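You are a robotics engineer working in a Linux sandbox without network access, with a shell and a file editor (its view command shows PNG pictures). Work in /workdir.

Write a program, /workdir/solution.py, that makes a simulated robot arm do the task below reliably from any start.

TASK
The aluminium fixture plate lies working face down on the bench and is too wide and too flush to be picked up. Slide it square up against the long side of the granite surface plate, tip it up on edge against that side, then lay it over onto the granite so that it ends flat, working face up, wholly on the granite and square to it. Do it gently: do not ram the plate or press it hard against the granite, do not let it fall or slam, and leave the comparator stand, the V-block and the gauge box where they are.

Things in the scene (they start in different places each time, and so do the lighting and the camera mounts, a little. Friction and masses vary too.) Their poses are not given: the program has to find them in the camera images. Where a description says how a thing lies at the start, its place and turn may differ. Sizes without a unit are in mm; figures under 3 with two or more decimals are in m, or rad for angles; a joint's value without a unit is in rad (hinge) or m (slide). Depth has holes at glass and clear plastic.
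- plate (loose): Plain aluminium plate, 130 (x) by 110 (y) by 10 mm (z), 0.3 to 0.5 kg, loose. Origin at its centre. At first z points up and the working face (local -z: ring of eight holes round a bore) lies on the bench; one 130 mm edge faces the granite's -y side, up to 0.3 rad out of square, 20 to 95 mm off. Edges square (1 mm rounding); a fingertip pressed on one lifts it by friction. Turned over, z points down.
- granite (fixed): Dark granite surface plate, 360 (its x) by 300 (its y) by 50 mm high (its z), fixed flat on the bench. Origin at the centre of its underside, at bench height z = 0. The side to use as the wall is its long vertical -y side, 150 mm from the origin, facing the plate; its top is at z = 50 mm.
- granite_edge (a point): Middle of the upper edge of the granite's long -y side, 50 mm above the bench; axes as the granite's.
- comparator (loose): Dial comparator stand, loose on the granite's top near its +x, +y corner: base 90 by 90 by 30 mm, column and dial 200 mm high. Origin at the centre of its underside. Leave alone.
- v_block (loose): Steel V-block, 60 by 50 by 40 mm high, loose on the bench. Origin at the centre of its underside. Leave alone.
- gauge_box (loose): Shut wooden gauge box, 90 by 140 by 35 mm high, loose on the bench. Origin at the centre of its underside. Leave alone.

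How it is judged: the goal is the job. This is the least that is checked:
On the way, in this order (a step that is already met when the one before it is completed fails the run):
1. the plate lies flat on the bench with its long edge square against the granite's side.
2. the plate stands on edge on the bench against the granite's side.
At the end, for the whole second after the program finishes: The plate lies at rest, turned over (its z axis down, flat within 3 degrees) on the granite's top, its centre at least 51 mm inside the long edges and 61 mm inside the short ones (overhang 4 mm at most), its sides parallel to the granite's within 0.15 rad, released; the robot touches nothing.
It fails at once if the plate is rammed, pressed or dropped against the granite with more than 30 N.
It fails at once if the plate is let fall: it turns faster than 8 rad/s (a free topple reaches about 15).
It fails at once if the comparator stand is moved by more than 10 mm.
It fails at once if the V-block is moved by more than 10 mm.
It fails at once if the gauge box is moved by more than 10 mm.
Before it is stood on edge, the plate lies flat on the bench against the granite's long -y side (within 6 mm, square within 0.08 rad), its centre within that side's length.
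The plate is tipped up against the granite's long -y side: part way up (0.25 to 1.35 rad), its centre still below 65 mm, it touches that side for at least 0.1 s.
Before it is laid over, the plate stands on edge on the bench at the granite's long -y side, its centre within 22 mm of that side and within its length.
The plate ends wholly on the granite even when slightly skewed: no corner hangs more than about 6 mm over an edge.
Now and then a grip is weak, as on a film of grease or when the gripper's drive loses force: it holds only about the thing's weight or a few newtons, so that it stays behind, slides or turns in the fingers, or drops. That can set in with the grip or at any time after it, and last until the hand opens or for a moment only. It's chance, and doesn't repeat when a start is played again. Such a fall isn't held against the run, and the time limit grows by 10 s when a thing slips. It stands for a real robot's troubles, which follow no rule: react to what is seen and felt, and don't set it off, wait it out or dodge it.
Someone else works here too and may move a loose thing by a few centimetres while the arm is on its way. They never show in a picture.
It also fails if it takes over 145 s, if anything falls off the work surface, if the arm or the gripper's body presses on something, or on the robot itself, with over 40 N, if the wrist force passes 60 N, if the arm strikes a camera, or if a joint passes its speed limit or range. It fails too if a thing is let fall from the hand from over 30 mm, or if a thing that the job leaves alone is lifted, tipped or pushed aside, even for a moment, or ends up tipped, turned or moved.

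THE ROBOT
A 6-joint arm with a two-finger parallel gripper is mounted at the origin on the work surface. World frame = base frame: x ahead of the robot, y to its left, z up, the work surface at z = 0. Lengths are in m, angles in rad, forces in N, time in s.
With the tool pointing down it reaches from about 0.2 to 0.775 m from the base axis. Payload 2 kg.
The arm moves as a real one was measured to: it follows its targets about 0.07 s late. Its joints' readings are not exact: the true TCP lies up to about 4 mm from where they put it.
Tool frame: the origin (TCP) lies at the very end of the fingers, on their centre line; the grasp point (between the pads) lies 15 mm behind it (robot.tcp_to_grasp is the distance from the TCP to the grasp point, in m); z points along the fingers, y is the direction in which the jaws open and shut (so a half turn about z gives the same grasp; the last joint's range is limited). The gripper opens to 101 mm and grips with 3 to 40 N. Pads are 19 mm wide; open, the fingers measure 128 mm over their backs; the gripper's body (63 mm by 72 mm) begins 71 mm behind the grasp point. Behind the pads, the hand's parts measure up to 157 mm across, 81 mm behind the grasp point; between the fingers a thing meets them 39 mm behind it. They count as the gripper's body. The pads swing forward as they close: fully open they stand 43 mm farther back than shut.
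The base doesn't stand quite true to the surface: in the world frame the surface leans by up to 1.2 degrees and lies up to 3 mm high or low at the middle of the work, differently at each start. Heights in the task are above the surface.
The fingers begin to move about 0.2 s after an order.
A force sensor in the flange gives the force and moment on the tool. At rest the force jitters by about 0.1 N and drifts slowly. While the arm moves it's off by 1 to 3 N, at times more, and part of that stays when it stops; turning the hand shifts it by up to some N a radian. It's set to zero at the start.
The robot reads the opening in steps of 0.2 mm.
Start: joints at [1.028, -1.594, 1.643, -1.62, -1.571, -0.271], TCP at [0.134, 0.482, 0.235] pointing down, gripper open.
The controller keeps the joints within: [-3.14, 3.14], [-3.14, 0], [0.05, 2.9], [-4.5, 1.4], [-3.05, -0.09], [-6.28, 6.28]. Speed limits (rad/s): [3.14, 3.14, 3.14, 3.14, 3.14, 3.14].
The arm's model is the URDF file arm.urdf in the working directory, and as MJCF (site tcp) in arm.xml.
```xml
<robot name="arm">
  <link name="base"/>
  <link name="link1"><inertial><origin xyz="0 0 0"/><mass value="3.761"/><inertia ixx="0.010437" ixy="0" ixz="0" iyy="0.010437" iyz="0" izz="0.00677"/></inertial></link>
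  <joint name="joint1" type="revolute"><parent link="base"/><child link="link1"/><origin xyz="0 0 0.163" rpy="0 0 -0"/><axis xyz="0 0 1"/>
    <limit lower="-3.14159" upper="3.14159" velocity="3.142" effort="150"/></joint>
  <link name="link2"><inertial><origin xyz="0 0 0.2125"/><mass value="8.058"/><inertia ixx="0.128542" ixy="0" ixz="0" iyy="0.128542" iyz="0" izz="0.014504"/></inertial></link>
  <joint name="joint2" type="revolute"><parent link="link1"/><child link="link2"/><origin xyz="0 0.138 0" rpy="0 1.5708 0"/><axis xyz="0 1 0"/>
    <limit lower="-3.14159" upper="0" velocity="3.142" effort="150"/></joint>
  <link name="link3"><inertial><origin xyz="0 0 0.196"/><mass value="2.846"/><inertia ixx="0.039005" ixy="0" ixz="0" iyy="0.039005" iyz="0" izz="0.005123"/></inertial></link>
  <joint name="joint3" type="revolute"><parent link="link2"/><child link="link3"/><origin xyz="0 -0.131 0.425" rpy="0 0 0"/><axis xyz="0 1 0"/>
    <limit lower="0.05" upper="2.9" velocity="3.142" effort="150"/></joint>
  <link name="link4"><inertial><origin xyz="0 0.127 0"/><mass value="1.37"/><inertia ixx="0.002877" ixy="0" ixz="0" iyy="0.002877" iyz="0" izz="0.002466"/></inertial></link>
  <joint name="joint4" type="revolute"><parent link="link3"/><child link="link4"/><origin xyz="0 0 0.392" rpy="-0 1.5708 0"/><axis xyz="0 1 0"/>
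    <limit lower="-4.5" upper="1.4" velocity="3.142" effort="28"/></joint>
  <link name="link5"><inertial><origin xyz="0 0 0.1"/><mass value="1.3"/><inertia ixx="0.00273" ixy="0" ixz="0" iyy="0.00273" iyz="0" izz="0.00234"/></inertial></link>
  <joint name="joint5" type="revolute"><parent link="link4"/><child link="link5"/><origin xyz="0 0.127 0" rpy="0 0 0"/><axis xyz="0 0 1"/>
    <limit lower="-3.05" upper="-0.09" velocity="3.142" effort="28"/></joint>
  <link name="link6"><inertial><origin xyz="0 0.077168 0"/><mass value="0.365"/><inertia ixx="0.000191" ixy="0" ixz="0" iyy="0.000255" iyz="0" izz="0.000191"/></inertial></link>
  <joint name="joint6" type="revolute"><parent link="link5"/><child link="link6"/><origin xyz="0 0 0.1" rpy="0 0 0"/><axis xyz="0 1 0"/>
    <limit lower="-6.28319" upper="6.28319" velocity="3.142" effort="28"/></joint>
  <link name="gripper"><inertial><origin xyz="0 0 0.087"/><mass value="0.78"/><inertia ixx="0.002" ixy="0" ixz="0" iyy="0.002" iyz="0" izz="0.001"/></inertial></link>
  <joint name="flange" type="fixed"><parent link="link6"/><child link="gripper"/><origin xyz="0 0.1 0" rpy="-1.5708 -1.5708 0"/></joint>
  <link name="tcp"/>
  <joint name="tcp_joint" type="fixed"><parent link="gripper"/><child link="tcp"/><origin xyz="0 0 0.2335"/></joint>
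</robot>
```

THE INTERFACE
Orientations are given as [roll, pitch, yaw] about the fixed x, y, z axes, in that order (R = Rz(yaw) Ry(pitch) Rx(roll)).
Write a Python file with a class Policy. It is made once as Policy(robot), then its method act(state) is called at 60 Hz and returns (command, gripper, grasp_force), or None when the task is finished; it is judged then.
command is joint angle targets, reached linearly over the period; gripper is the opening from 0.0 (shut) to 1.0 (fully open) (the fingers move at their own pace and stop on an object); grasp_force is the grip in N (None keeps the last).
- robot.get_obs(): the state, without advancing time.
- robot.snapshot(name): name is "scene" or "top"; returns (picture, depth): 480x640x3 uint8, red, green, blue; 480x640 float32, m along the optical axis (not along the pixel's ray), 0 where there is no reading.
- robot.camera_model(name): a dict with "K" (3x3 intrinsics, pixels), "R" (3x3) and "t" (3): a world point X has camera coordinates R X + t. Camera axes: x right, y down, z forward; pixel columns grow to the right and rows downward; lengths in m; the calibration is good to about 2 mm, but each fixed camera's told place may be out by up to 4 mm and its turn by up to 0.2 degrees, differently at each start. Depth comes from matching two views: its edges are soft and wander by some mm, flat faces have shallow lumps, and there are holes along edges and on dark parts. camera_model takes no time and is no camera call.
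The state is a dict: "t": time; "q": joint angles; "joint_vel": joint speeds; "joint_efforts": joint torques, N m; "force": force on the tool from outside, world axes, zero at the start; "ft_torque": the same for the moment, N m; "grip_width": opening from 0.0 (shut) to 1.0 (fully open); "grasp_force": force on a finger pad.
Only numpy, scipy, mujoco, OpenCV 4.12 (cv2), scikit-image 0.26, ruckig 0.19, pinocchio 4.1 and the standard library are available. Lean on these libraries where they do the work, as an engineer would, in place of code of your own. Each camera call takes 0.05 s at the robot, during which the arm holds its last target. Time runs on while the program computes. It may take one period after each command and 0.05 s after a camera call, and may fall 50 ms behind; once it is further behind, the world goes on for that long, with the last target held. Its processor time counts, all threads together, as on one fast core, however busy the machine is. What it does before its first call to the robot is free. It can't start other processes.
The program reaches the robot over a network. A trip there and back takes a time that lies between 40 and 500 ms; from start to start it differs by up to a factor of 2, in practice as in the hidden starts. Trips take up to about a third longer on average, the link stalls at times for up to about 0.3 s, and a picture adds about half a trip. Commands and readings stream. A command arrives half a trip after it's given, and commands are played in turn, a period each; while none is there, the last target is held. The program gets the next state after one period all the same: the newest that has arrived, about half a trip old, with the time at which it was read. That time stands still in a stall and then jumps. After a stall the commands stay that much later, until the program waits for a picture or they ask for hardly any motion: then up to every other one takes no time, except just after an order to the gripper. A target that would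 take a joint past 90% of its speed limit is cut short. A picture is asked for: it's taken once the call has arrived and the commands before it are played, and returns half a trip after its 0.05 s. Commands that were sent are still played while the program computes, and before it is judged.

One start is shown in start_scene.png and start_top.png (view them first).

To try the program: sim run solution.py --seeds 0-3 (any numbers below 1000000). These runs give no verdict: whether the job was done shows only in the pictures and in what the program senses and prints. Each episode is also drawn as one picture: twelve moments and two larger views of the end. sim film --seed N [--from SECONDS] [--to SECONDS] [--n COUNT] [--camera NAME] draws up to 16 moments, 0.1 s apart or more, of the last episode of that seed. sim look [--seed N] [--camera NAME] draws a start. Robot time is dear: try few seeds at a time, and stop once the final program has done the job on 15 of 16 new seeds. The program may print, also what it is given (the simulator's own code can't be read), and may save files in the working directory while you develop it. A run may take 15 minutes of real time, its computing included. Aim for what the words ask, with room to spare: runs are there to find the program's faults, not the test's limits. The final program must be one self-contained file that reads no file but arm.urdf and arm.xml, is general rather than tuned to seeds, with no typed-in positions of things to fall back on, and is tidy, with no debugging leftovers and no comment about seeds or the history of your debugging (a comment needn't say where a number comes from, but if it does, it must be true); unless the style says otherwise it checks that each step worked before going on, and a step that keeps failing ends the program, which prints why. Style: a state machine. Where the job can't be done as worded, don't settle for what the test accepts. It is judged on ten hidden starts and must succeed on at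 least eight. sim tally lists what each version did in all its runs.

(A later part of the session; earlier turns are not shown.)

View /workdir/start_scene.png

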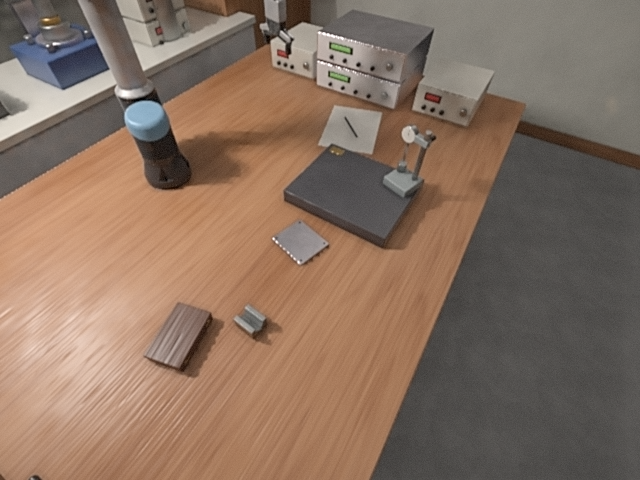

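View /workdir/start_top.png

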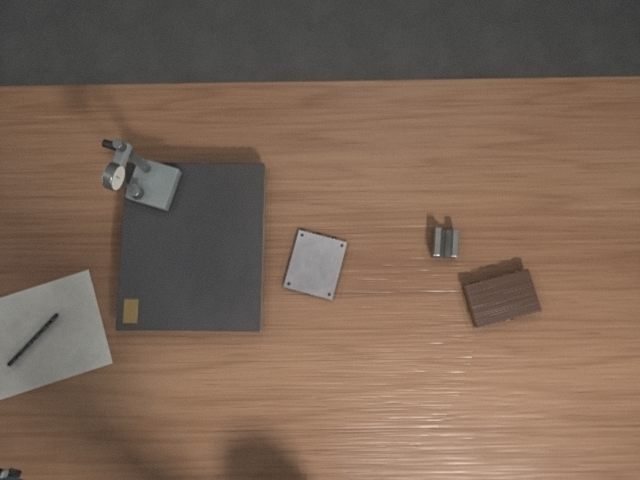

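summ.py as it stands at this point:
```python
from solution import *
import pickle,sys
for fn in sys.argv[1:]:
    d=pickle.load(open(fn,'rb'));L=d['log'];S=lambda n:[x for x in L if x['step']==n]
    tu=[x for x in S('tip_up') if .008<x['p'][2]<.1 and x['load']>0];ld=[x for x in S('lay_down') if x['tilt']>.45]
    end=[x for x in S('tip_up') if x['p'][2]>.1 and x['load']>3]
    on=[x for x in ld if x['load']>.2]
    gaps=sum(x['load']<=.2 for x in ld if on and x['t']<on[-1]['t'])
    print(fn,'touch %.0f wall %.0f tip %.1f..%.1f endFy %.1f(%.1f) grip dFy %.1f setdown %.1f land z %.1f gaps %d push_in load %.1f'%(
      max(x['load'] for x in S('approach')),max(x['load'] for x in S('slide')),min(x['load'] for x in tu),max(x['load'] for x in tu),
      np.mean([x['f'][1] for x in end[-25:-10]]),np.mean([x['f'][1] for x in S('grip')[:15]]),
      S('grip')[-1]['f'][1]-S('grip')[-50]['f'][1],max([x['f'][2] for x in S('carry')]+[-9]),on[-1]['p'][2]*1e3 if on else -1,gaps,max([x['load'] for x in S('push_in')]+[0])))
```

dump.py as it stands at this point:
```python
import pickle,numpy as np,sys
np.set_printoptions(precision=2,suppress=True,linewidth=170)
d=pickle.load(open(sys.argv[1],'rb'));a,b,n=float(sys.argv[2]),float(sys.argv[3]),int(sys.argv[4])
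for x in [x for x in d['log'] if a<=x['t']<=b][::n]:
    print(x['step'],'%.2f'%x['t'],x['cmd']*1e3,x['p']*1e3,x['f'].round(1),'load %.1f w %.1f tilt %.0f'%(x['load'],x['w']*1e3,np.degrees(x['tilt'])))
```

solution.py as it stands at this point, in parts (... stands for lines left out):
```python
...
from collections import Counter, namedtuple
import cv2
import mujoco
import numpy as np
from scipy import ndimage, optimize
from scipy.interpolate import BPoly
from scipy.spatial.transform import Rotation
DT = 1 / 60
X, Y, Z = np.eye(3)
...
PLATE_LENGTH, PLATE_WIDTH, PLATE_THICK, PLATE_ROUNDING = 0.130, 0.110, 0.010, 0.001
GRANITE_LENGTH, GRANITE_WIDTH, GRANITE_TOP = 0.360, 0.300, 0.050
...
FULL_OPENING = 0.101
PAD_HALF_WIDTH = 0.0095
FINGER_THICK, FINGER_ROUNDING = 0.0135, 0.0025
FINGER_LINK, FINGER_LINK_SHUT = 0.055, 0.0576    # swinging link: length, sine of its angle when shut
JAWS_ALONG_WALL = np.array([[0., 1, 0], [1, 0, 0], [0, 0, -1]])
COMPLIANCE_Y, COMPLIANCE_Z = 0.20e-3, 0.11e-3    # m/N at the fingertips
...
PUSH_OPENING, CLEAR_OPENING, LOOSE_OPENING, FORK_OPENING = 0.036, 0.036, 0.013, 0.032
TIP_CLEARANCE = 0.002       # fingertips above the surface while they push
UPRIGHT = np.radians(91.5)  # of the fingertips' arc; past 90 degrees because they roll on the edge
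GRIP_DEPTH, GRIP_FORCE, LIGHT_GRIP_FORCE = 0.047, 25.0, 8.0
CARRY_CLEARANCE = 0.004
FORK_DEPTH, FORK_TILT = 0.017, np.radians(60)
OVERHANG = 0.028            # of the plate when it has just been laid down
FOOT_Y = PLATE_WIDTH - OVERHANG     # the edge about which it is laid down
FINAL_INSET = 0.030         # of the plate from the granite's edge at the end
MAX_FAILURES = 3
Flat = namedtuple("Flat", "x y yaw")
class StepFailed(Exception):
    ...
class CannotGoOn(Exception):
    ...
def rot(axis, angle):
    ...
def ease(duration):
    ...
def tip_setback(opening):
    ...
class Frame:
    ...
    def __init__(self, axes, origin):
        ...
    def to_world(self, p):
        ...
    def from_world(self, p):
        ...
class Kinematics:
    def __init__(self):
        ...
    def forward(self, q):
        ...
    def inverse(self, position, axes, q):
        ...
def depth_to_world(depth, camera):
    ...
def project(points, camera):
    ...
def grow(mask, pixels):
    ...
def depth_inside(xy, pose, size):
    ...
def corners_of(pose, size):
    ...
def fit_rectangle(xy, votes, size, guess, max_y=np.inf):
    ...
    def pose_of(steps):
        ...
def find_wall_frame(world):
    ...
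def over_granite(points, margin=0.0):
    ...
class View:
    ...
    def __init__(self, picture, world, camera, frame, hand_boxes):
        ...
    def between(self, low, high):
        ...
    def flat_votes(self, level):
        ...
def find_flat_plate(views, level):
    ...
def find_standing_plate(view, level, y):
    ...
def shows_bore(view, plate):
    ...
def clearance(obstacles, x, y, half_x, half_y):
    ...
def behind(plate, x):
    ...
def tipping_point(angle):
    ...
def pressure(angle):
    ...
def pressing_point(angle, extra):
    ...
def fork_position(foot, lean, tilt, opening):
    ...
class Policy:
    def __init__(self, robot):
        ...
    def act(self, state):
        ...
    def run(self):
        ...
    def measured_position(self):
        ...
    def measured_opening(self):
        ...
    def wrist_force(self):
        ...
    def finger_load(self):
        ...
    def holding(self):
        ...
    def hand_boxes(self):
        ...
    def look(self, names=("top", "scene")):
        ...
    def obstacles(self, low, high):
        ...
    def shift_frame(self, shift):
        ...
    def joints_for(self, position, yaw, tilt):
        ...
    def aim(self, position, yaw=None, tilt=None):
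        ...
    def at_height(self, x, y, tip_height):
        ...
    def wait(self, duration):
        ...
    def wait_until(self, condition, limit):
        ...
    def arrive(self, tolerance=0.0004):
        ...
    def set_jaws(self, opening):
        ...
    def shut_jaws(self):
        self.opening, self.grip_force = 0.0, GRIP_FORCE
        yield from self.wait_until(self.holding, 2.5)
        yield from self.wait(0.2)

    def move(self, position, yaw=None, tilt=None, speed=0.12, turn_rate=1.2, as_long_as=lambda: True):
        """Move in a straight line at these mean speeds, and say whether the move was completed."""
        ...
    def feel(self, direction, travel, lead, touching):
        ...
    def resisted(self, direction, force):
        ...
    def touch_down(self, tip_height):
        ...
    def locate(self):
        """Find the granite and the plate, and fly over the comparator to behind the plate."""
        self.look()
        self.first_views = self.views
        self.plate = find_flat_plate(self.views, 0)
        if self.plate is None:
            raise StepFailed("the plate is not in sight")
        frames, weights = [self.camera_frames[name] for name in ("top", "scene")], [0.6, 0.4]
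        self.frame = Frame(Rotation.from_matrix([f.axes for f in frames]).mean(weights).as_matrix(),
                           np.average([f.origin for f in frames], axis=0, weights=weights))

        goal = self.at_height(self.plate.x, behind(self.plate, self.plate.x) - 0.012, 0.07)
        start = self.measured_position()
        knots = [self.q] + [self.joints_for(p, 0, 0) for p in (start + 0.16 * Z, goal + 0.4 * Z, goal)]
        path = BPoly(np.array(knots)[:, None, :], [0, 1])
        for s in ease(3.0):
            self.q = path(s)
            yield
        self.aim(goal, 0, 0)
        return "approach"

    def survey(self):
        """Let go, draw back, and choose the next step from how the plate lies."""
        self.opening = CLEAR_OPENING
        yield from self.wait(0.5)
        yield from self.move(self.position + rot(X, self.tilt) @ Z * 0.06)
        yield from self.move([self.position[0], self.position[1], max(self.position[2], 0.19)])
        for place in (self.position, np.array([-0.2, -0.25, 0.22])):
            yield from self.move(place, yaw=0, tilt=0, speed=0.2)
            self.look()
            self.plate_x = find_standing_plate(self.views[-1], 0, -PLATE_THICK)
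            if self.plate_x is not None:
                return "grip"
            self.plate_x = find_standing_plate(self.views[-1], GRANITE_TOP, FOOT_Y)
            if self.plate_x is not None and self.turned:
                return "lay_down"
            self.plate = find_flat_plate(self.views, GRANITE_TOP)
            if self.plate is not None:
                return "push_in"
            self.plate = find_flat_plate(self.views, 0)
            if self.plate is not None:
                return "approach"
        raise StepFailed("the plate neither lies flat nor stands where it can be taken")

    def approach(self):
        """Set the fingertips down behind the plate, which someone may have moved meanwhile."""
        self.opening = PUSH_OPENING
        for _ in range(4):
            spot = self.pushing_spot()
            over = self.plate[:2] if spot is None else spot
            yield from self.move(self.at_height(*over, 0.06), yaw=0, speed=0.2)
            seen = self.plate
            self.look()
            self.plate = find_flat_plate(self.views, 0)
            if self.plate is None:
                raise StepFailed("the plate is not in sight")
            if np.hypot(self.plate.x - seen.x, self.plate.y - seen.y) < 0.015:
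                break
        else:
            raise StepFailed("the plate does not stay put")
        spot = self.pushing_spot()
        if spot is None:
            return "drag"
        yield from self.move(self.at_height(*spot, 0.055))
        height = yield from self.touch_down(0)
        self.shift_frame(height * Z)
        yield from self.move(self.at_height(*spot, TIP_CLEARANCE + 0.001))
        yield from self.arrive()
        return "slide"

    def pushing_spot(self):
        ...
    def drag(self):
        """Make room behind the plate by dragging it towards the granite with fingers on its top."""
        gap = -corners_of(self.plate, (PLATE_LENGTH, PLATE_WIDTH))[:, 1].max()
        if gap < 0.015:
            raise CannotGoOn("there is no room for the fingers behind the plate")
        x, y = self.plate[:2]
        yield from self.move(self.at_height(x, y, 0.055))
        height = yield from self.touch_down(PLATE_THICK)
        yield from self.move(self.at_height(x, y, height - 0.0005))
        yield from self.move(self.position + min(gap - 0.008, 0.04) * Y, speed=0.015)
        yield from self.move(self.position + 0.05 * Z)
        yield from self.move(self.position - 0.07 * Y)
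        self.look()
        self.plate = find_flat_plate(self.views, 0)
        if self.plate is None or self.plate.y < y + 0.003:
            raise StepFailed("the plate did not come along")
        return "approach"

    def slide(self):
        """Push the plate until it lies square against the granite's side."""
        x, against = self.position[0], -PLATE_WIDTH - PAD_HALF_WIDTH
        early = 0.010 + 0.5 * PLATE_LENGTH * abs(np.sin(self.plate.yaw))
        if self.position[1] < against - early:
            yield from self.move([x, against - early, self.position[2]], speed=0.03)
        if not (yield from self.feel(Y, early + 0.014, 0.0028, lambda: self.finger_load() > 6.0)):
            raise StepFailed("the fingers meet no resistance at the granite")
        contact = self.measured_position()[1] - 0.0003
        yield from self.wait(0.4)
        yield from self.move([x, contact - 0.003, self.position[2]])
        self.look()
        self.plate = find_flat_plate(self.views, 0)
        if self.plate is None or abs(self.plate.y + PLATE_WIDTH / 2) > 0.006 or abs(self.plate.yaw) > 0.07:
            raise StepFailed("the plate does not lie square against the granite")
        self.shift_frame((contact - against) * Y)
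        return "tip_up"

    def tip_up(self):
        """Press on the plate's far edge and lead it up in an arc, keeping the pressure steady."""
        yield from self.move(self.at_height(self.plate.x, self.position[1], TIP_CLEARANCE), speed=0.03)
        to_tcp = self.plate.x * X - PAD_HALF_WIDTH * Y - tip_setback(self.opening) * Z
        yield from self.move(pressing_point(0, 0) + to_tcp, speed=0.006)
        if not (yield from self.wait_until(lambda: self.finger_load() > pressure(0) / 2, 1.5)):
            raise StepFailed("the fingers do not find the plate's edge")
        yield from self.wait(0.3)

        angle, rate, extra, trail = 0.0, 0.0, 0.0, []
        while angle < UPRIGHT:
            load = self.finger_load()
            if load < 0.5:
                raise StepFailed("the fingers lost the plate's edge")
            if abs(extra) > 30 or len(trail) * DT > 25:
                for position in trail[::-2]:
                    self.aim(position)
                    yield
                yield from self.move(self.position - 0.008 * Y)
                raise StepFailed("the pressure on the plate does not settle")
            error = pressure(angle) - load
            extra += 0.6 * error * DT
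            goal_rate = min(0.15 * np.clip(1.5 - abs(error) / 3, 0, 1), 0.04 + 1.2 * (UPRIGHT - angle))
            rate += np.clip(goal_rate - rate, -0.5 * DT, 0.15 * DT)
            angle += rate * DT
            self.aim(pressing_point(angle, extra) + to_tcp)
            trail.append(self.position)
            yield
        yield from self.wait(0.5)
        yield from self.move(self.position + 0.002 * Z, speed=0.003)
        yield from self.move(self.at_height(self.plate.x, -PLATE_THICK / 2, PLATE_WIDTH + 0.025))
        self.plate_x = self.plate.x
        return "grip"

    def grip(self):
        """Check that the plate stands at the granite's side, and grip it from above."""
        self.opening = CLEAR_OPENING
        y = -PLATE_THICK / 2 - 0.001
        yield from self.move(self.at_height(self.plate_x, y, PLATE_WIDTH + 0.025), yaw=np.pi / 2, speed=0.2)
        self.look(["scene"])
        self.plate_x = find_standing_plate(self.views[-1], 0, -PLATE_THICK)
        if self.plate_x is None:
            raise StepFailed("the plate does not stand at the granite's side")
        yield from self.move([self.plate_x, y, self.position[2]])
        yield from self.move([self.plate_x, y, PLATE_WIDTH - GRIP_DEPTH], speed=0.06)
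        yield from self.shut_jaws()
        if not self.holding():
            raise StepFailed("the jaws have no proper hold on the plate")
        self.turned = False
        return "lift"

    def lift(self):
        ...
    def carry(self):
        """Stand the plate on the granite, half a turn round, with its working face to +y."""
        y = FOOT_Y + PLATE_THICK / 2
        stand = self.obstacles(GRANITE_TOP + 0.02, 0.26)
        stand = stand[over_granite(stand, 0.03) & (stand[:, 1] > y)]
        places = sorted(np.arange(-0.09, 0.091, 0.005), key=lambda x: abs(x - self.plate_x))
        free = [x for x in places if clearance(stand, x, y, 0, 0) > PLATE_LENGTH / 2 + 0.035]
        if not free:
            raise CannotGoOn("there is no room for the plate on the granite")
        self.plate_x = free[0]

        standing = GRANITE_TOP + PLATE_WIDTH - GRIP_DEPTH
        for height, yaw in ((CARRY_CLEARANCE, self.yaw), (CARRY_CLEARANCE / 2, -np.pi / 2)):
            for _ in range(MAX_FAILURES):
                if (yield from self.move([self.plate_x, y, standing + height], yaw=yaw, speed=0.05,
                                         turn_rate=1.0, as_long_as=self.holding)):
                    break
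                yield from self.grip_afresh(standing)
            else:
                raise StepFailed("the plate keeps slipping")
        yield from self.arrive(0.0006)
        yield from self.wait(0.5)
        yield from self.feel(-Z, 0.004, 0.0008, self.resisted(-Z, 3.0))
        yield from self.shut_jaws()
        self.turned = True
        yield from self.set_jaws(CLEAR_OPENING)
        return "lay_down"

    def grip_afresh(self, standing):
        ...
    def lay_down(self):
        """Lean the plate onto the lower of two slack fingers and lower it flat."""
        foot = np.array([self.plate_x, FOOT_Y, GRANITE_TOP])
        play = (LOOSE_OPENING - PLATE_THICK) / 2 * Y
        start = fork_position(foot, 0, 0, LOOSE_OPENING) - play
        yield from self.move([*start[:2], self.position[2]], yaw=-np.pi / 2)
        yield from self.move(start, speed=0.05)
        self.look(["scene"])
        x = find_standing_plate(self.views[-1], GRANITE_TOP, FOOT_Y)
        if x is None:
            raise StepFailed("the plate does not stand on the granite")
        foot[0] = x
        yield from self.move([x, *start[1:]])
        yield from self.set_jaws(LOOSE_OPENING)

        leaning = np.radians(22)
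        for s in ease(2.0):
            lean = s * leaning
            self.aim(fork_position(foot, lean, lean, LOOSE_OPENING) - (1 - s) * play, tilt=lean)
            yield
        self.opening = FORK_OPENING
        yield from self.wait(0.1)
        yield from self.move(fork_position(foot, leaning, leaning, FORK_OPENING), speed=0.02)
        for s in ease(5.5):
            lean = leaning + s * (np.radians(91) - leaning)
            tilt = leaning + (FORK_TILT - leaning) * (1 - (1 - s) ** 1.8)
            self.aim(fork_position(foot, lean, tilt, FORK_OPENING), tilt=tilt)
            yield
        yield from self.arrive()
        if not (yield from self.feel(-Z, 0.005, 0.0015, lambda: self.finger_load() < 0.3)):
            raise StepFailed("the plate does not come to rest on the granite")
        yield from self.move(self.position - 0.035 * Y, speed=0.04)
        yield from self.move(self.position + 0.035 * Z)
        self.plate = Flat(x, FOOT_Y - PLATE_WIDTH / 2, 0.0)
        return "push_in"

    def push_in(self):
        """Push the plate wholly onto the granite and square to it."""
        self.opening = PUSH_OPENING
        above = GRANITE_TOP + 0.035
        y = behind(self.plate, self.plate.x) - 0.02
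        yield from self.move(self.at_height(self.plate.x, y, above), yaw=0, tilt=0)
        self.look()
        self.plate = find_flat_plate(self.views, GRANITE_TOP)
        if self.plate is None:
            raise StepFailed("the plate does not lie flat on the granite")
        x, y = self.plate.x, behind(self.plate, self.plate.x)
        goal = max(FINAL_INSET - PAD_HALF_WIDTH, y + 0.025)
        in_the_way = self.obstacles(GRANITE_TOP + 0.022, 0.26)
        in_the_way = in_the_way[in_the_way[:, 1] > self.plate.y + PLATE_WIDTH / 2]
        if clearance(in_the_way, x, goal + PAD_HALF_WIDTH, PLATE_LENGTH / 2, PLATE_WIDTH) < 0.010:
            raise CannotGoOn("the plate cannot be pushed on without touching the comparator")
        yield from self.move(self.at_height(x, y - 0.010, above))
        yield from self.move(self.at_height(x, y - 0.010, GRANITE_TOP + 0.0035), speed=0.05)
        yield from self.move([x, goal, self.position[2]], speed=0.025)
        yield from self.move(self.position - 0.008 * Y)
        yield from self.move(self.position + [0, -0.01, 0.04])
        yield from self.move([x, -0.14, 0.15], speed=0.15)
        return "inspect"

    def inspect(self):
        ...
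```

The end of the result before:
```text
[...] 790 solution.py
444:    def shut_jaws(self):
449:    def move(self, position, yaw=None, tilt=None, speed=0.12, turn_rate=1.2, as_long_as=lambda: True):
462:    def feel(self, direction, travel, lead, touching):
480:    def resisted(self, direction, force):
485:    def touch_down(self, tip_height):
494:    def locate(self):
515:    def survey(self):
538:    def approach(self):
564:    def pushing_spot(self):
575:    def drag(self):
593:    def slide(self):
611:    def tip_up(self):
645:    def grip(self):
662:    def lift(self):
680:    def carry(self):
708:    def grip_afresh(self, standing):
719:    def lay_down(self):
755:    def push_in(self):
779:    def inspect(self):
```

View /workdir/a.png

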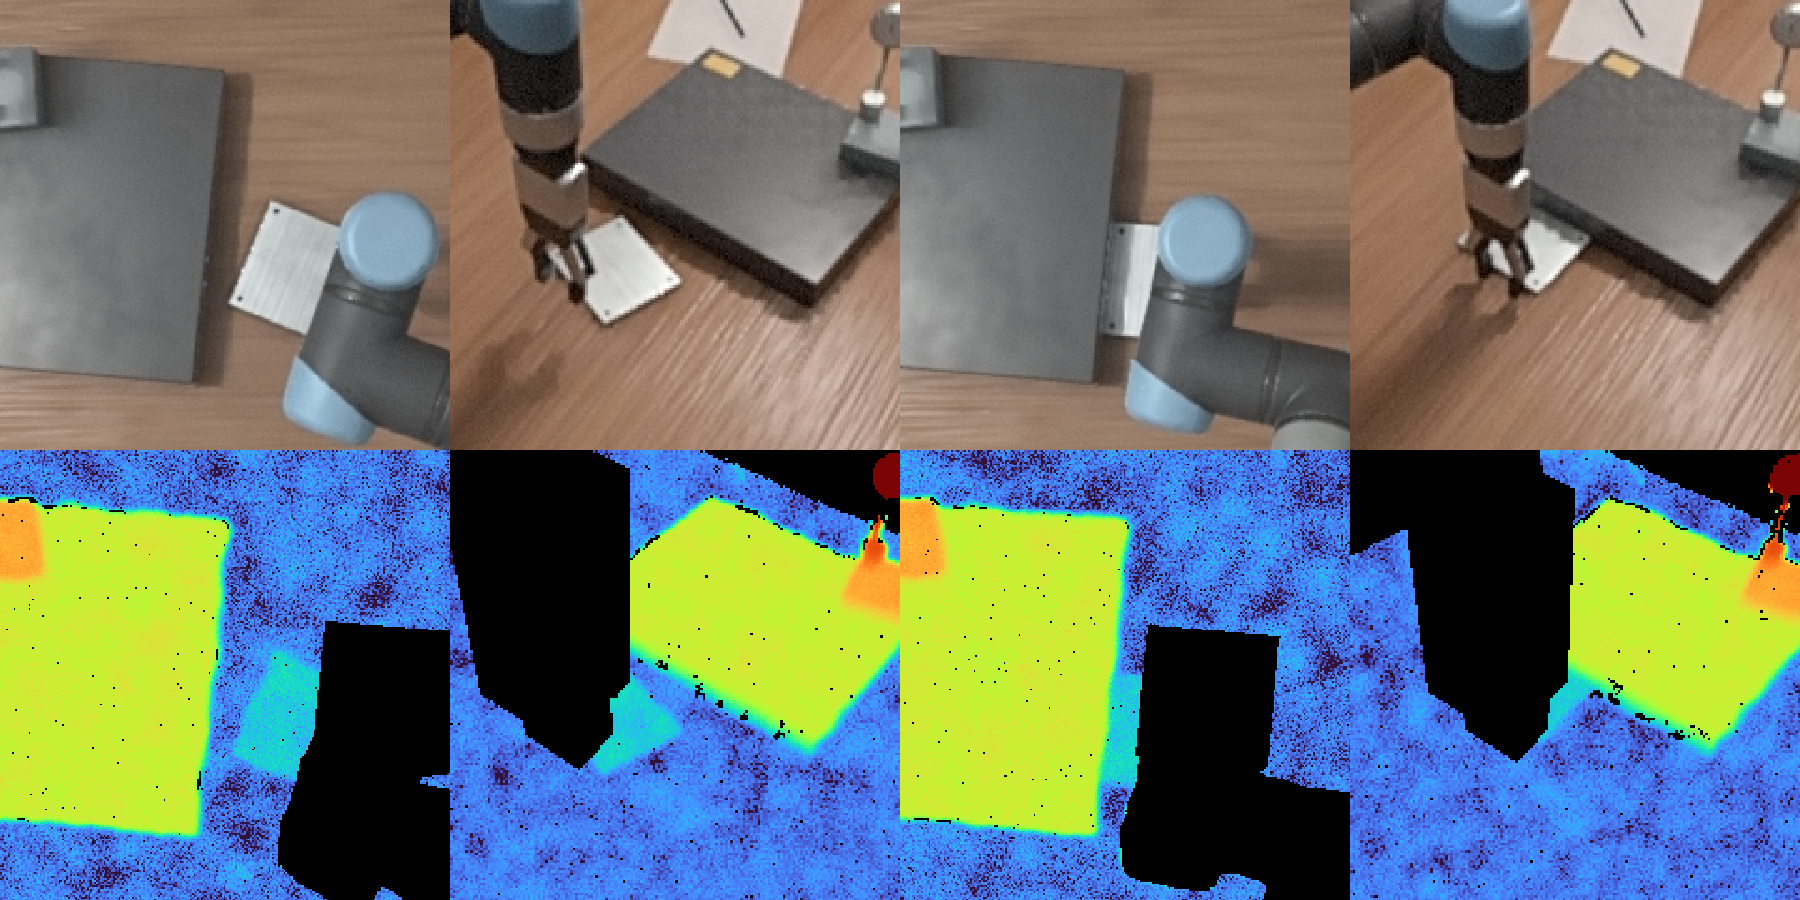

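```bash
cd /workdir; python - <<'E'
s=open('solution.py').read()
def rep(a,b):
    global s
    assert s.count(a)==1,a
    s=s.replace(a,b)
rep("UPRIGHT =","LOOK_TILT = 0.3             # leans the wrist out of the top camera's line of sight\nUPRIGHT =")
rep("self.joints_for(p, 0, 0) for p in","self.joints_for(p, 0, tilt) for p, tilt in")
rep("(start + 0.16 * Z, goal + 0.4 * Z, goal)]","\n                            ((start + 0.16 * Z, 0), (goal + 0.4 * Z, 0), (goal, LOOK_TILT))]")
s=s.replace("for p, tilt in \n","for p, tilt in\n")
rep("self.aim(goal, 0, 0)","self.aim(goal, 0, LOOK_TILT)")
rep("- 0.012, 0.07)","- 0.014, 0.06)")
rep("self.move(place, yaw=0, tilt=0, speed=0.2)","self.move(place, yaw=0, tilt=LOOK_TILT, speed=0.2)")
rep("0.06), yaw=0, speed=0.2)","0.06), yaw=0, tilt=LOOK_TILT, speed=0.2)")
rep("self.move(self.at_height(*spot, 0.055))","self.move(self.at_height(*spot, 0.055), tilt=0, turn_rate=0.6)")
rep("self.move(self.at_height(x, y, 0.055))","self.move(self.at_height(x, y, 0.055), tilt=0, turn_rate=0.6)")
rep("self.move(self.position - 0.07 * Y)","self.move(self.position - 0.07 * Y, tilt=LOOK_TILT)")
rep('''        yield from self.wait(0.4)
        yield from self.move([x, contact - 0.003, self.position[2]])
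''','''        yield from self.wait(0.2)
        yield from self.move([x, contact - 0.003, self.position[2]])
        yield from self.move(self.position + 0.008 * Z, tilt=LOOK_TILT, turn_rate=0.5)
''')
rep('''        yield from self.move(self.at_height(self.plate.x, self.position[1], TIP_CLEARANCE), speed=0.03)
''','''        yield from self.move([self.plate.x, *self.position[1:]], tilt=0, speed=0.04, turn_rate=0.5)
        yield from self.move(self.at_height(*self.position[:2], TIP_CLEARANCE), speed=0.02)
''')
rep("yaw=np.pi / 2, speed=0.2)","yaw=np.pi / 2, tilt=0, speed=0.2)")
rep('''        yield from self.shut_jaws()
        self.turned = True
''','''        self.turned = True
''')
rep("self.position[2]], yaw=-np.pi / 2)","self.position[2]], yaw=-np.pi / 2, tilt=0)")
rep("y, above), yaw=0, tilt=0)","y, above), yaw=0, tilt=LOOK_TILT)")
rep("y - 0.010, above))","y - 0.010, above), tilt=0, turn_rate=0.6)")
rep('''        yield from self.move([x, -0.14, 0.15], speed=0.15)
''','')
rep('''edges."""
        self.look()''','''edges."""
        yield from self.move([self.position[0], -0.10, 0.15], tilt=LOOK_TILT, speed=0.15)
        self.look()''')
open('solution.py','w').write(s)
E
cat solution.py devtail.py > dev.py && sim run dev.py --seeds 13-16 | tee out.txt; python summ.py $(grep -o 'data/run_[0-9]*.pkl' out.txt)
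```

```text
seed 13: ran (75.62 s, 0.87 s of it while the program computed)
  peaks (forces smoothed over 0.04 s; joint_speed as a share of its limit): {'wrist_N': 22.47, 'joint_speed': 0.58}
  printed:
       flat 0 [-38.573 -97.895  -0.303]
    0.0 locate
    4.2 approach
       flat 0 [-38.046 -98.104  -0.305]
       shift [0.   0.   1.41]
    12.1 slide
       flat 0 [-5.6202e+01 -5.5461e+01  7.0000e-03]
       shift [-0.   -1.29 -0.  ]
    20.4 tip_up
    37.4 grip
       standing 0 -57.5
    41.5 lift
    45.6 carry
    52.9 lay_down
       standing 0.05 -56.6
    64.7 push_in
       flat 0.05 [-5.2620e+01  2.8267e+01  1.3000e-02]
    71.9 inspect
       flat 0.05 [-5.4038e+01  8.3699e+01  2.6000e-02]
    72.8 s: done, the plate lies face up on the granite
    72.8 done
    data/run_77099.pkl origin [0.596 0.126 0.003]
seed 14: ran (78.88 s, 0.88 s of it while the program computed)
  peaks (forces smoothed over 0.04 s; joint_speed as a share of its limit): {'wrist_N': 17.97, 'joint_speed': 0.59}
  printed:
       flat 0 [  -5.696 -120.619    0.121]
    0.0 locate
    4.4 approach
       flat 0 [-5.22600e+00 -1.20425e+02  1.08000e-01]
       shift [0.   0.   1.78]
    13.4 slide
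       flat 0 [ 7.4900e-01 -5.5238e+01  4.0000e-03]
       shift [-0.   -4.74 -0.  ]
    20.3 tip_up
    37.9 grip
       standing 0 0.2
    42.2 lift
    47.1 carry
    54.7 lay_down
       standing 0.05 -6.0
    67.2 push_in
       flat 0.05 [-6.0240e+00  2.7157e+01  2.0000e-03]
    74.7 inspect
       flat 0.05 [-6.7020e+00  8.3979e+01  1.0000e-02]
    75.5 s: done, the plate lies face up on the granite
    75.5 done
    data/run_90821.pkl origin [0.6   0.07  0.002]
seed 15: ran (82.83 s, 0.85 s of it while the program computed)
  peaks (forces smoothed over 0.04 s; joint_speed as a share of its limit): {'wrist_N': 28.52, 'joint_speed': 0.59}
  printed:
       flat 0 [-1.04070e+01 -1.42232e+02 -1.03000e-01]
    0.0 locate
    4.7 approach
       flat 0 [-9.65100e+00 -1.41614e+02 -1.04000e-01]
       shift [0.   0.   1.57]
    14.8 slide
       flat 0 [-1.5829e+01 -5.6385e+01  2.2000e-02]
       shift [-0.   -3.16 -0.  ]
    23.1 tip_up
    40.6 grip
       standing 0 -16.9
    45.4 lift
    50.3 carry
    58.1 lay_down
       standing 0.05 -21.1
    70.8 push_in
       flat 0.05 [-1.9725e+01  2.9367e+01 -2.4000e-02]
    78.3 inspect
       flat 0.05 [-2.1153e+01  8.3485e+01  3.9000e-02]
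    79.2 s: done, the plate lies face up on the granite
    79.2 done
    data/run_70143.pkl origin [0.529 0.089 0.001]
seed 16: ran (78.05 s, 0.83 s of it while the program computed)
  peaks (forces smoothed over 0.04 s; joint_speed as a share of its limit): {'wrist_N': 19.5, 'joint_speed': 0.59}
  printed:
       flat 0 [  -6.699 -149.069    0.238]
    0.0 locate
    4.4 approach
       flat 0 [  -6.669 -149.578    0.241]
       shift [0.   0.   5.12]
    11.5 slide
       flat 0 [ 5.8490e+00 -5.6193e+01  1.9000e-02]
       shift [0. 0. 0.]
    21.4 tip_up
    38.4 grip
       standing 0 5.2
    42.7 lift
    47.6 carry
    55.1 lay_down
       standing 0.05 0.9
    67.1 push_in
       flat 0.05 [ 1.49  33.512 -0.039]
    74.2 inspect
       flat 0.05 [ 1.733e+00  8.403e+01 -2.200e-02]
    75.1 s: done, the plate lies face up on the granite
    75.1 done
    data/run_08201.pkl origin [ 0.551 -0.052  0.006]
seed 13 drawn, picture: /workdir/pics/film_18_13.png
seed 14 drawn, picture: /workdir/pics/film_18_14.png
seed 15 drawn, picture: /workdir/pics/film_18_15.png
seed 16 drawn, picture: /workdir/pics/film_18_16.png
4 run
data/run_77099.pkl touch 22 wall 16 tip 8.8..12.6 endFy -3.2(0.0) grip dFy 0.0 setdown 6.9 land z 54.0 gaps 0 push_in load 1.8
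data/run_90821.pkl touch 17 wall 15 tip 8.7..11.3 endFy -2.6(-0.1) grip dFy 0.2 setdown 7.2 land z 54.1 gaps 0 push_in load 1.5
data/run_70143.pkl touch 27 wall 16 tip 7.9..11.7 endFy -3.2(-0.4) grip dFy 1.2 setdown 8.2 land z 53.8 gaps 0 push_in load 1.6
data/run_08201.pkl touch 18 wall 16 tip 9.1..11.6 endFy -3.7(-0.7) grip dFy 0.3 setdown 6.5 land z 56.2 gaps 0 push_in load 0.9
```

```bash
cd /workdir; cat > inj.py <<'E'
_P=Policy
class Policy(_P):
    mode=MODE; armed=True; on=False; first=0
    def pushing_spot(s):
        if 'drag' in s.mode and s.first<2:
            s.first+=1; return None
        return super().pushing_spot()
    def act(s,st):
        out=super().act(st)
        if out is None: return out
        q,g,f=out
        if s.armed and (('drop' in s.mode and s.step=='lift' and s.position[2]>.113) or ('weak' in s.mode and s.step=='carry' and s.position[1]>.01)):
            s.armed=False;s.on=True;print('INJECT',st['t'])
        if s.on and g>.15: s.on=False
        if s.on:
            if 'drop' in s.mode: g=.0105/.101
            else: f=3
        return q,g,f
E
(cat solution.py devtail.py; echo "MODE='drop drag'"; cat inj.py) > d1.py; (cat solution.py devtail.py; echo "MODE='weak'"; cat inj.py) > d2.py; sim run d1.py --seeds 17; sim run d2.py --seeds 18
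```

View /workdir/pics/film_18_15.png

```text
seed 17: ran (105.63 s, 1.13 s of it while the program computed)
  peaks (forces smoothed over 0.04 s; joint_speed as a share of its limit): {'wrist_N': 24.35, 'joint_speed': 0.59}
  printed:
       flat 0 [-3.35770e+01 -1.28638e+02  5.60000e-02]
    0.0 locate
    4.1 approach
       flat 0 [-3.23960e+01 -1.28399e+02  9.10000e-02]
    4.8 drag
       flat 0 [-33.204 -92.273   0.156]
    15.1 approach
       flat 0 [-32.841 -91.844   0.132]
       shift [0.   0.   2.32]
    23.8 slide
       flat 0 [-2.2197e+01 -5.5937e+01  1.4000e-02]
       shift [-0.   -3.26 -0.  ]
    29.3 tip_up
    46.3 grip
       standing 0 -20.7
    50.5 lift
    INJECT 51.65
    55.3 s: lift failed: the plate slipped in the fingers
    55.3 survey
       standing 0 -45.2
    58.4 grip
       standing 0 -45.6
    63.7 s: grip failed: the jaws have no proper hold on the plate
    63.7 survey
       standing 0 -43.9
    66.8 grip
       standing 0 -42.3
    71.9 lift
    75.8 carry
    83.2 lay_down
       standing 0.05 -41.7
    95.1 push_in
       flat 0.05 [-4.4546e+01  3.1807e+01  5.0000e-03]
    102.0 inspect
       flat 0.05 [-4.3531e+01  8.5586e+01 -9.0000e-03]
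    102.8 s: done, the plate lies face up on the granite
    102.8 done
    data/run_96392.pkl origin [ 0.518 -0.021  0.003]
seed 17 drawn, picture: /workdir/pics/film_19_17.png
1 run
seed 18: ran (2.98 s, 0.27 s of it while the program computed)
  peaks (forces smoothed over 0.04 s; joint_speed as a share of its limit): {'wrist_N': 0.03, 'joint_speed': 0.0}
  printed:
       flat 0 [ 1.43460e+01 -1.18592e+02  2.80000e-02]
    0.0 s: giving up: a pose is out of the arm's reach
    0.0 locate
    data/run_83883.pkl origin [ 0.651 -0.027  0.004]
1 run
```

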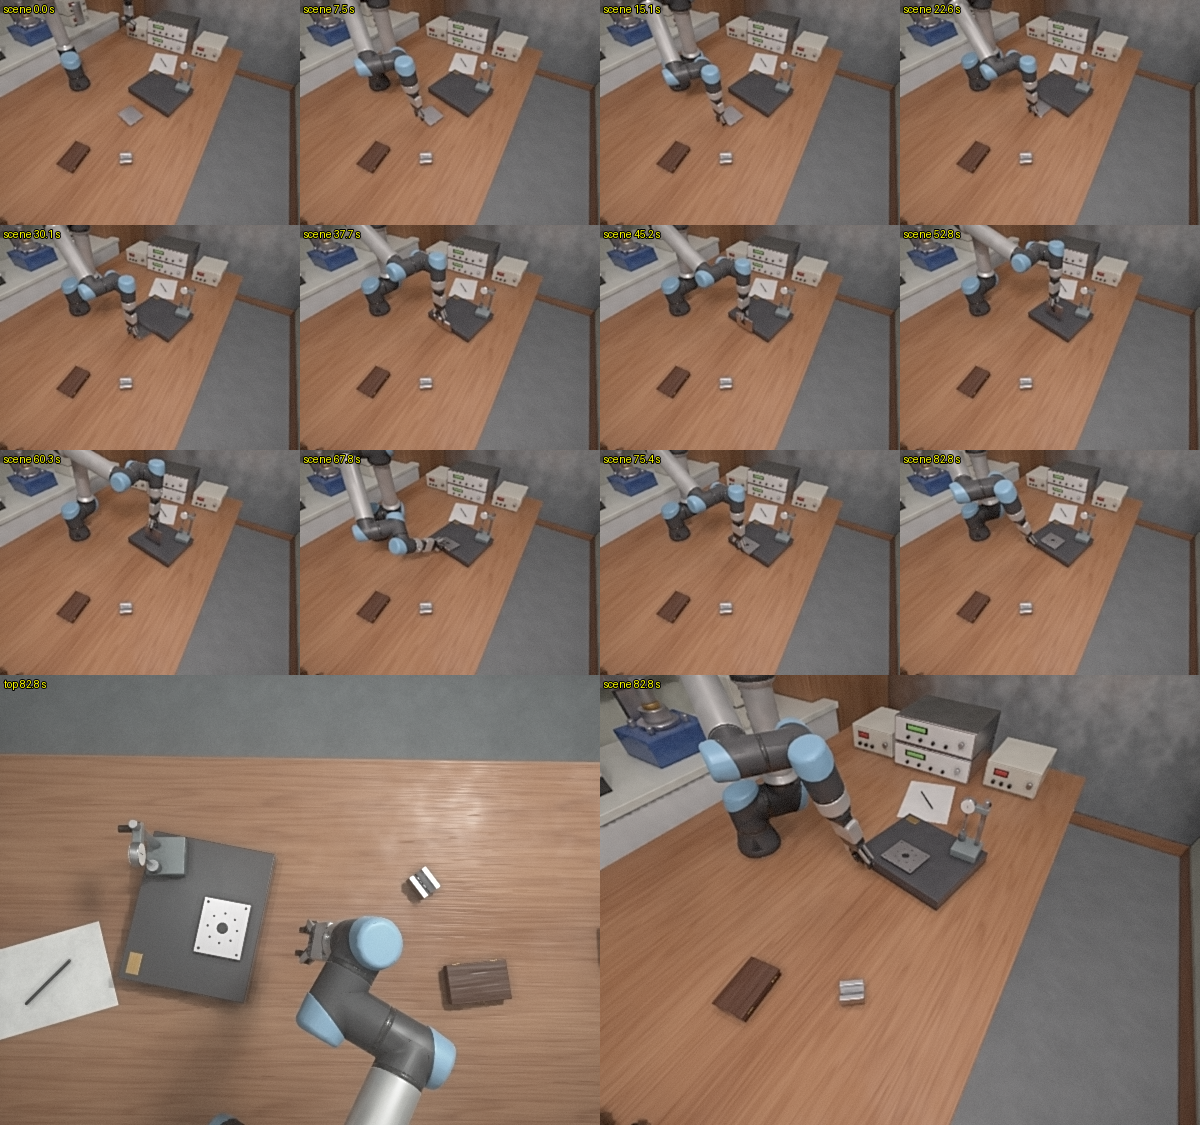

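```bash
cd /workdir; python dump.py data/run_96392.pkl 51.3 56 10; python dump.py data/run_96392.pkl 60 64.5 10;  python dump.py data/run_96392.pkl 10.5 14 15; sim film --seed 17 --from 51.7 --to 53.3 --n 16
cat > reach.py <<'E'
from solution import *
import itertools
class R:
    def get_obs(s): return dict(q=np.array([1.028,-1.594,1.643,-1.62,-1.571,-.271]))
for ox,oy,yaw,px in itertools.product((.47,.66,.69),(-.07,.17),(-.22,.22),(-.07,.07)):
    P=Policy(R());P.frame=Frame(rot(Z,yaw),np.array([ox,oy,0]));bad=[];m=9;m5=9
    for n,p,y,t in (('ctl',[px,-.24,.21],0,0),('hover',[px,-.26,.06],0,.3),('down',[px,-.26,0],0,0),('wall',[px,-.12,0.01],0,.3),('grip',[px,0,.135],1.57,0),('surv',[px,-.05,.19],0,.3),('carry',[px,.09,.15],-1.57,0),('lay',[px,-.04,.05],-1.57,1.05),('lay2',[px,-.04,.11],-1.57,1.05),('insp',[px,-.1,.15],0,.3),('far',[-.2,-.25,.22],0,.3)):
        try: P.q=P.joints_for(np.array(p),y,t);m=min(m,P.q[2]);m5=min(m5,-.09-P.q[4],P.q[4]+3.05)
        except CannotGoOn: bad.append(n)
    print(ox,oy,yaw,px,bad,round(m,2),round(m5,2))
E
python reach.py
```

```text
lift 51.30 [-20.73  -6.61  95.72] [-21.01  -6.09  71.72] [-1.3 -1.9 -3.2] load 42.9 w 9.4 tilt 0
lift 51.48 [-20.73  -6.78 105.27] [-21.    -6.22  80.39] [-0.3 -1.5 -3. ] load 42.9 w 9.4 tilt 0
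lift 51.64 [-20.73  -6.92 112.56] [-20.98  -6.45  89.87] [-1.  -1.9 -3.2] load 42.9 w 9.4 tilt 0
lift 51.78 [-20.73  -6.99 116.49] [-20.94  -6.6   98.62] [-1.8 -2.2 -3.1] load 42.9 w 9.4 tilt 0
lift 51.92 [-20.73  -7.   117.  ] [-20.92  -6.75 105.97] [-0.7 -2.3 -2.9] load 42.9 w 9.4 tilt 0
lift 52.12 [-20.73  -7.   117.  ] [-20.9   -6.89 113.75] [-0.8 -2.7 -3.2] load 42.9 w 9.4 tilt 0
lift 52.32 [-20.73  -7.   117.  ] [-20.71  -7.01 116.92] [-0.7 -1.9 -0.3] load 0.1 w 10.5 tilt 0
lift 52.42 [-20.73  -7.   117.  ] [-20.72  -6.99 116.99] [-0.6 -1.5  0.2] load 0.0 w 10.5 tilt 0
lift 52.63 [-20.73  -7.   116.95] [-20.74  -7.   117.  ] [-0.6 -1.7 -0.1] load 0.0 w 10.5 tilt 0
lift 52.81 [-20.73  -6.98 116.15] [-20.73  -7.01 117.  ] [-0.5 -1.8 -0.1] load 0.0 w 10.5 tilt 0
lift 52.98 [-20.73  -6.95 114.36] [-20.74  -7.01 117.01] [-0.7 -1.9 -0.1] load 0.0 w 10.5 tilt 0
lift 53.15 [-20.73  -6.9  111.66] [-20.73  -7.   116.74] [-0.1 -1.6  0.3] load 0.0 w 10.5 tilt 0
lift 53.31 [-20.73  -6.84 108.14] [-20.72  -6.97 115.59] [-0.2 -2.7  0.7] load 0.0 w 10.5 tilt 0
lift 53.44 [-20.73  -6.76 103.95] [-20.72  -6.94 113.97] [-1.1 -1.7  0. ] load 0.0 w 10.5 tilt 0
lift 53.62 [-20.73  -6.67  99.23] [-20.74  -6.89 110.95] [-1.4 -1.5  1.6] load 0.0 w 10.5 tilt 0
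lift 53.82 [-20.73  -6.58  94.17] [-20.65  -6.83 106.58] [-0.5 -1.9  0.8] load 0.2 w 10.5 tilt 0
lift 53.98 [-20.73  -6.48  88.95] [-20.7   -6.74 102.08] [-1.3 -2.   1.6] load 0.1 w 10.5 tilt 0
lift 54.15 [-20.73  -6.38  83.77] [-20.72  -6.64  97.18] [-0.9 -2.1  1.2] load 0.2 w 10.5 tilt 0
lift 54.32 [-20.73  -6.29  78.83] [-20.66  -6.57  92.09] [-0.  -2.5  1. ] load 0.7 w 10.5 tilt 0
lift 54.42 [-20.73  -6.21  74.3 ] [-20.68  -6.53  88.94] [-0.7 -2.   1.9] load 1.1 w 10.5 tilt 0
lift 54.65 [-20.73  -6.14  70.36] [-20.58  -6.48  81.85] [-1.  -1.9  3.3] load 2.5 w 10.5 tilt 0
lift 54.76 [-20.73  -6.08  67.16] [-20.55  -6.43  78.73] [-0.9 -2.9  4.5] load 3.1 w 10.5 tilt 0
lift 54.98 [-20.73  -6.03  64.81] [-20.5   -6.36  73.06] [-1.2 -3.1  4.2] load 3.7 w 10.5 tilt 0
lift 55.15 [-20.73  -6.01  63.41] [-20.46  -6.34  69.27] [-1.  -3.4  4.9] load 4.1 w 10.5 tilt 0
survey 55.30 [-20.73  -6.    63.  ] [-20.44  -6.31  66.69] [-1.1 -3.2  4.9] load 4.4 w 10.5 tilt 0
survey 55.48 [-20.73  -6.    63.  ] [-20.43  -6.28  64.5 ] [-0.9 -3.6  5.4] load 4.7 w 10.5 tilt 0
survey 55.63 [-20.73  -6.    63.  ] [-20.44  -6.28  63.55] [-1.3 -3.2  5.6] load 4.8 w 10.5 tilt 0
survey 55.81 [-20.73  -6.    63.11] [-20.42  -6.26  63.38] [-1.5 -3.   6.2] load 4.7 w 10.5 tilt 0
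survey 55.97 [-20.73  -6.    75.16] [-20.74  -6.    63.03] [-1.1 -2.   1.2] load 0.0 w 26.1 tilt 0
grip 60.01 [-26.3   -6.   176.55] [-20.79  -5.98 189.84] [-0.9  0.   1.6] load 0.0 w 36.0 tilt 13
grip 60.16 [-30.79  -6.   165.69] [-21.8   -6.11 187.27] [0.  0.2 1.1] load 0.0 w 36.0 tilt 10
grip 60.30 [-35.62  -6.   154.01] [-24.13  -6.1  181.72] [-1.2 -0.6  0.2] load 0.0 w 36.0 tilt 7
grip 60.51 [-40.03  -6.   143.33] [-28.75  -6.07 170.56] [ 0.2 -1.   0.1] load 0.0 w 36.0 tilt 4
grip 60.68 [-43.35  -6.   135.32] [-33.78  -6.   158.47] [-1.4 -0.1  2.3] load 0.0 w 36.0 tilt 1
grip 60.83 [-45.04  -6.   131.23] [-38.01  -5.96 148.29] [-0.4 -1.   0.6] load 0.0 w 36.0 tilt 0
grip 61.58 [-45.58  -6.   130.53] [-45.2   -5.99 130.86] [-0.9 -2.2  0.5] load 0.0 w 36.0 tilt 0
grip 61.73 [-45.58  -6.   124.92] [-45.19  -6.   130.85] [-1.  -2.   0.7] load 0.0 w 36.0 tilt 0
grip 61.92 [-45.58  -6.   113.44] [-45.5   -6.02 130.83] [-1.6 -1.9  0.7] load 0.0 w 36.0 tilt 0
grip 62.05 [-45.58  -6.    98.49] [-45.5   -6.02 129.18] [-0.6 -1.6  1.4] load 0.0 w 36.0 tilt 0
grip 62.21 [-45.58  -6.    83.22] [-45.49  -6.04 121.81] [-0.4 -3.1  0.2] load 0.0 w 36.0 tilt 0
grip 62.41 [-45.58  -6.    70.83] [-45.5   -6.03 105.98] [-1.4 -2.8  0.9] load 0.0 w 36.0 tilt 0
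grip 62.54 [-45.58  -6.    63.9 ] [-45.68  -5.98  93.93] [-1.  -2.1  0.2] load 0.0 w 36.0 tilt 0
grip 62.75 [-45.58  -6.    63.  ] [-45.61  -5.98  76.97] [-0.8 -2.8  0.4] load 0.0 w 36.0 tilt 0
grip 62.88 [-45.58  -6.    63.  ] [-45.65  -5.96  68.41] [-0.9 -2.3  1. ] load 0.0 w 36.0 tilt 0
grip 63.08 [-45.58  -6.    63.  ] [-45.66  -5.97  63.06] [-1.  -2.1  1.5] load 0.0 w 36.0 tilt 0
grip 63.25 [-45.58  -6.    63.  ] [-45.55  -6.01  63.01] [-0.9 -2.1  0.9] load 0.0 w 34.0 tilt 0
grip 63.39 [-45.58  -6.    63.  ] [-45.58  -5.99  63.  ] [-1. -2.  1.] load 0.0 w 16.0 tilt 0
grip 63.58 [-45.58  -6.    63.  ] [-45.38  -6.08  63.2 ] [-0.7 -3.3  3.8] load 46.0 w 9.4 tilt 0
survey 63.74 [-45.58  -6.    63.  ] [-45.44  -6.09  63.12] [-0.2 -3.1  1.9] load 19.9 w 9.7 tilt 0
survey 63.88 [-45.58  -6.    63.  ] [-45.47  -6.06  63.09] [-0.4 -2.9  1.9] load 19.7 w 9.7 tilt 0
survey 64.06 [-45.58  -6.    63.  ] [-45.46  -6.08  63.07] [-0.7 -2.8  2.2] load 19.7 w 9.7 tilt 0
survey 64.25 [-45.58  -6.    66.81] [-45.57  -6.01  63.02] [-0.5 -2.5  1.5] load 0.0 w 18.0 tilt 0
survey 64.36 [-45.58  -6.    86.68] [-45.59  -5.98  62.99] [-0.9 -2.4  1.4] load 0.0 w 31.8 tilt 0
drag 10.51 [ -32.4  -128.4     8.66] [ -32.39 -128.41    9.88] [-0.2 -0.3  1.1] load 0.0 w 36.0 tilt 0
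drag 10.77 [ -32.4  -128.4     7.94] [ -32.4  -128.41    9.14] [-0.2  0.   0.9] load 0.0 w 36.0 tilt 0
drag 11.01 [ -32.4  -128.4     7.23] [ -32.42 -128.39    8.4 ] [-0.4 -0.2  0.7] load 0.0 w 36.0 tilt 0
drag 11.27 [ -32.4  -128.3     7.52] [ -32.25 -128.48    7.92] [-2.5  1.2  7.6] load 6.8 w 36.0 tilt 0
drag 11.52 [ -32.4  -126.88    7.52] [ -31.89 -128.64    7.83] [-3.3  1.6 14.9] load 14.5 w 36.0 tilt 0
drag 11.76 [ -32.4  -123.86    7.52] [ -31.98 -128.34    7.95] [ 0.6 -2.   4.9] load 4.2 w 36.0 tilt 0
drag 12.04 [ -32.4  -119.51    7.52] [ -32.06 -126.3     7.89] [ 0.1 -2.4  5.8] load 4.3 w 36.0 tilt 0
drag 12.28 [ -32.4  -114.2     7.52] [ -32.03 -122.89    7.92] [-0.1 -1.8  5.2] load 4.3 w 36.0 tilt 0
drag 12.54 [ -32.4  -108.4     7.52] [ -32.06 -118.31    7.9 ] [-0.1 -2.2  4.6] load 4.2 w 36.0 tilt 0
drag 12.77 [ -32.4  -102.59    7.52] [ -32.08 -113.4     7.89] [ 0.  -2.   4.8] load 4.1 w 36.0 tilt 0
drag 13.03 [-32.4  -97.29   7.52] [ -32.06 -107.37    7.92] [ 0.8 -2.3  4.9] load 4.0 w 36.0 tilt 0
drag 13.29 [-32.4  -92.94   7.52] [ -32.07 -101.27    7.89] [ 0.  -2.   4.6] load 3.9 w 36.0 tilt 0
drag 13.52 [-32.4  -89.92   7.52] [-32.07 -96.66   7.87] [-0.4 -1.   4.4] load 3.8 w 36.0 tilt 0
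drag 13.79 [-32.4  -88.5    7.52] [-32.07 -92.41   7.86] [-0.6 -2.2  3.8] load 3.7 w 36.0 tilt 0
picture: /workdir/pics/part_1_17.png
0.47 -0.07 -0.22 -0.07 [] 1.81 0.91
0.47 -0.07 -0.22 0.07 [] 1.49 0.77
0.47 -0.07 0.22 -0.07 [] 1.44 1.12
0.47 -0.07 0.22 0.07 [] 1.2 0.96
0.47 0.17 -0.22 -0.07 [] 1.83 0.65
0.47 0.17 -0.22 0.07 [] 1.53 0.55
0.47 0.17 0.22 -0.07 [] 1.79 0.85
0.47 0.17 0.22 0.07 [] 1.46 0.72
0.66 -0.07 -0.22 -0.07 [] 1.4 0.69
0.66 -0.07 -0.22 0.07 [] 0.87 0.62
0.66 -0.07 0.22 -0.07 [] 0.9 0.95
0.66 -0.07 0.22 0.07 ['hover', 'lay', 'lay2'] 0.11 1.24
0.66 0.17 -0.22 -0.07 [] 1.34 0.5
0.66 0.17 -0.22 0.07 [] 0.83 0.47
0.66 0.17 0.22 -0.07 [] 1.28 0.73
0.66 0.17 0.22 0.07 [] 0.67 0.65
0.69 -0.07 -0.22 -0.07 [] 1.31 0.67
0.69 -0.07 -0.22 0.07 [] 0.72 0.61
0.69 -0.07 0.22 -0.07 [] 0.76 0.93
0.69 -0.07 0.22 0.07 ['ctl', 'hover', 'lay', 'lay2'] 0.42 1.24
0.69 0.17 -0.22 -0.07 [] 1.24 0.49
0.69 0.17 -0.22 0.07 [] 0.66 0.47
0.69 0.17 0.22 -0.07 [] 1.17 0.71
0.69 0.17 0.22 0.07 ['insp'] 0.44 0.64
```

View /workdir/pics/part_1_17.png

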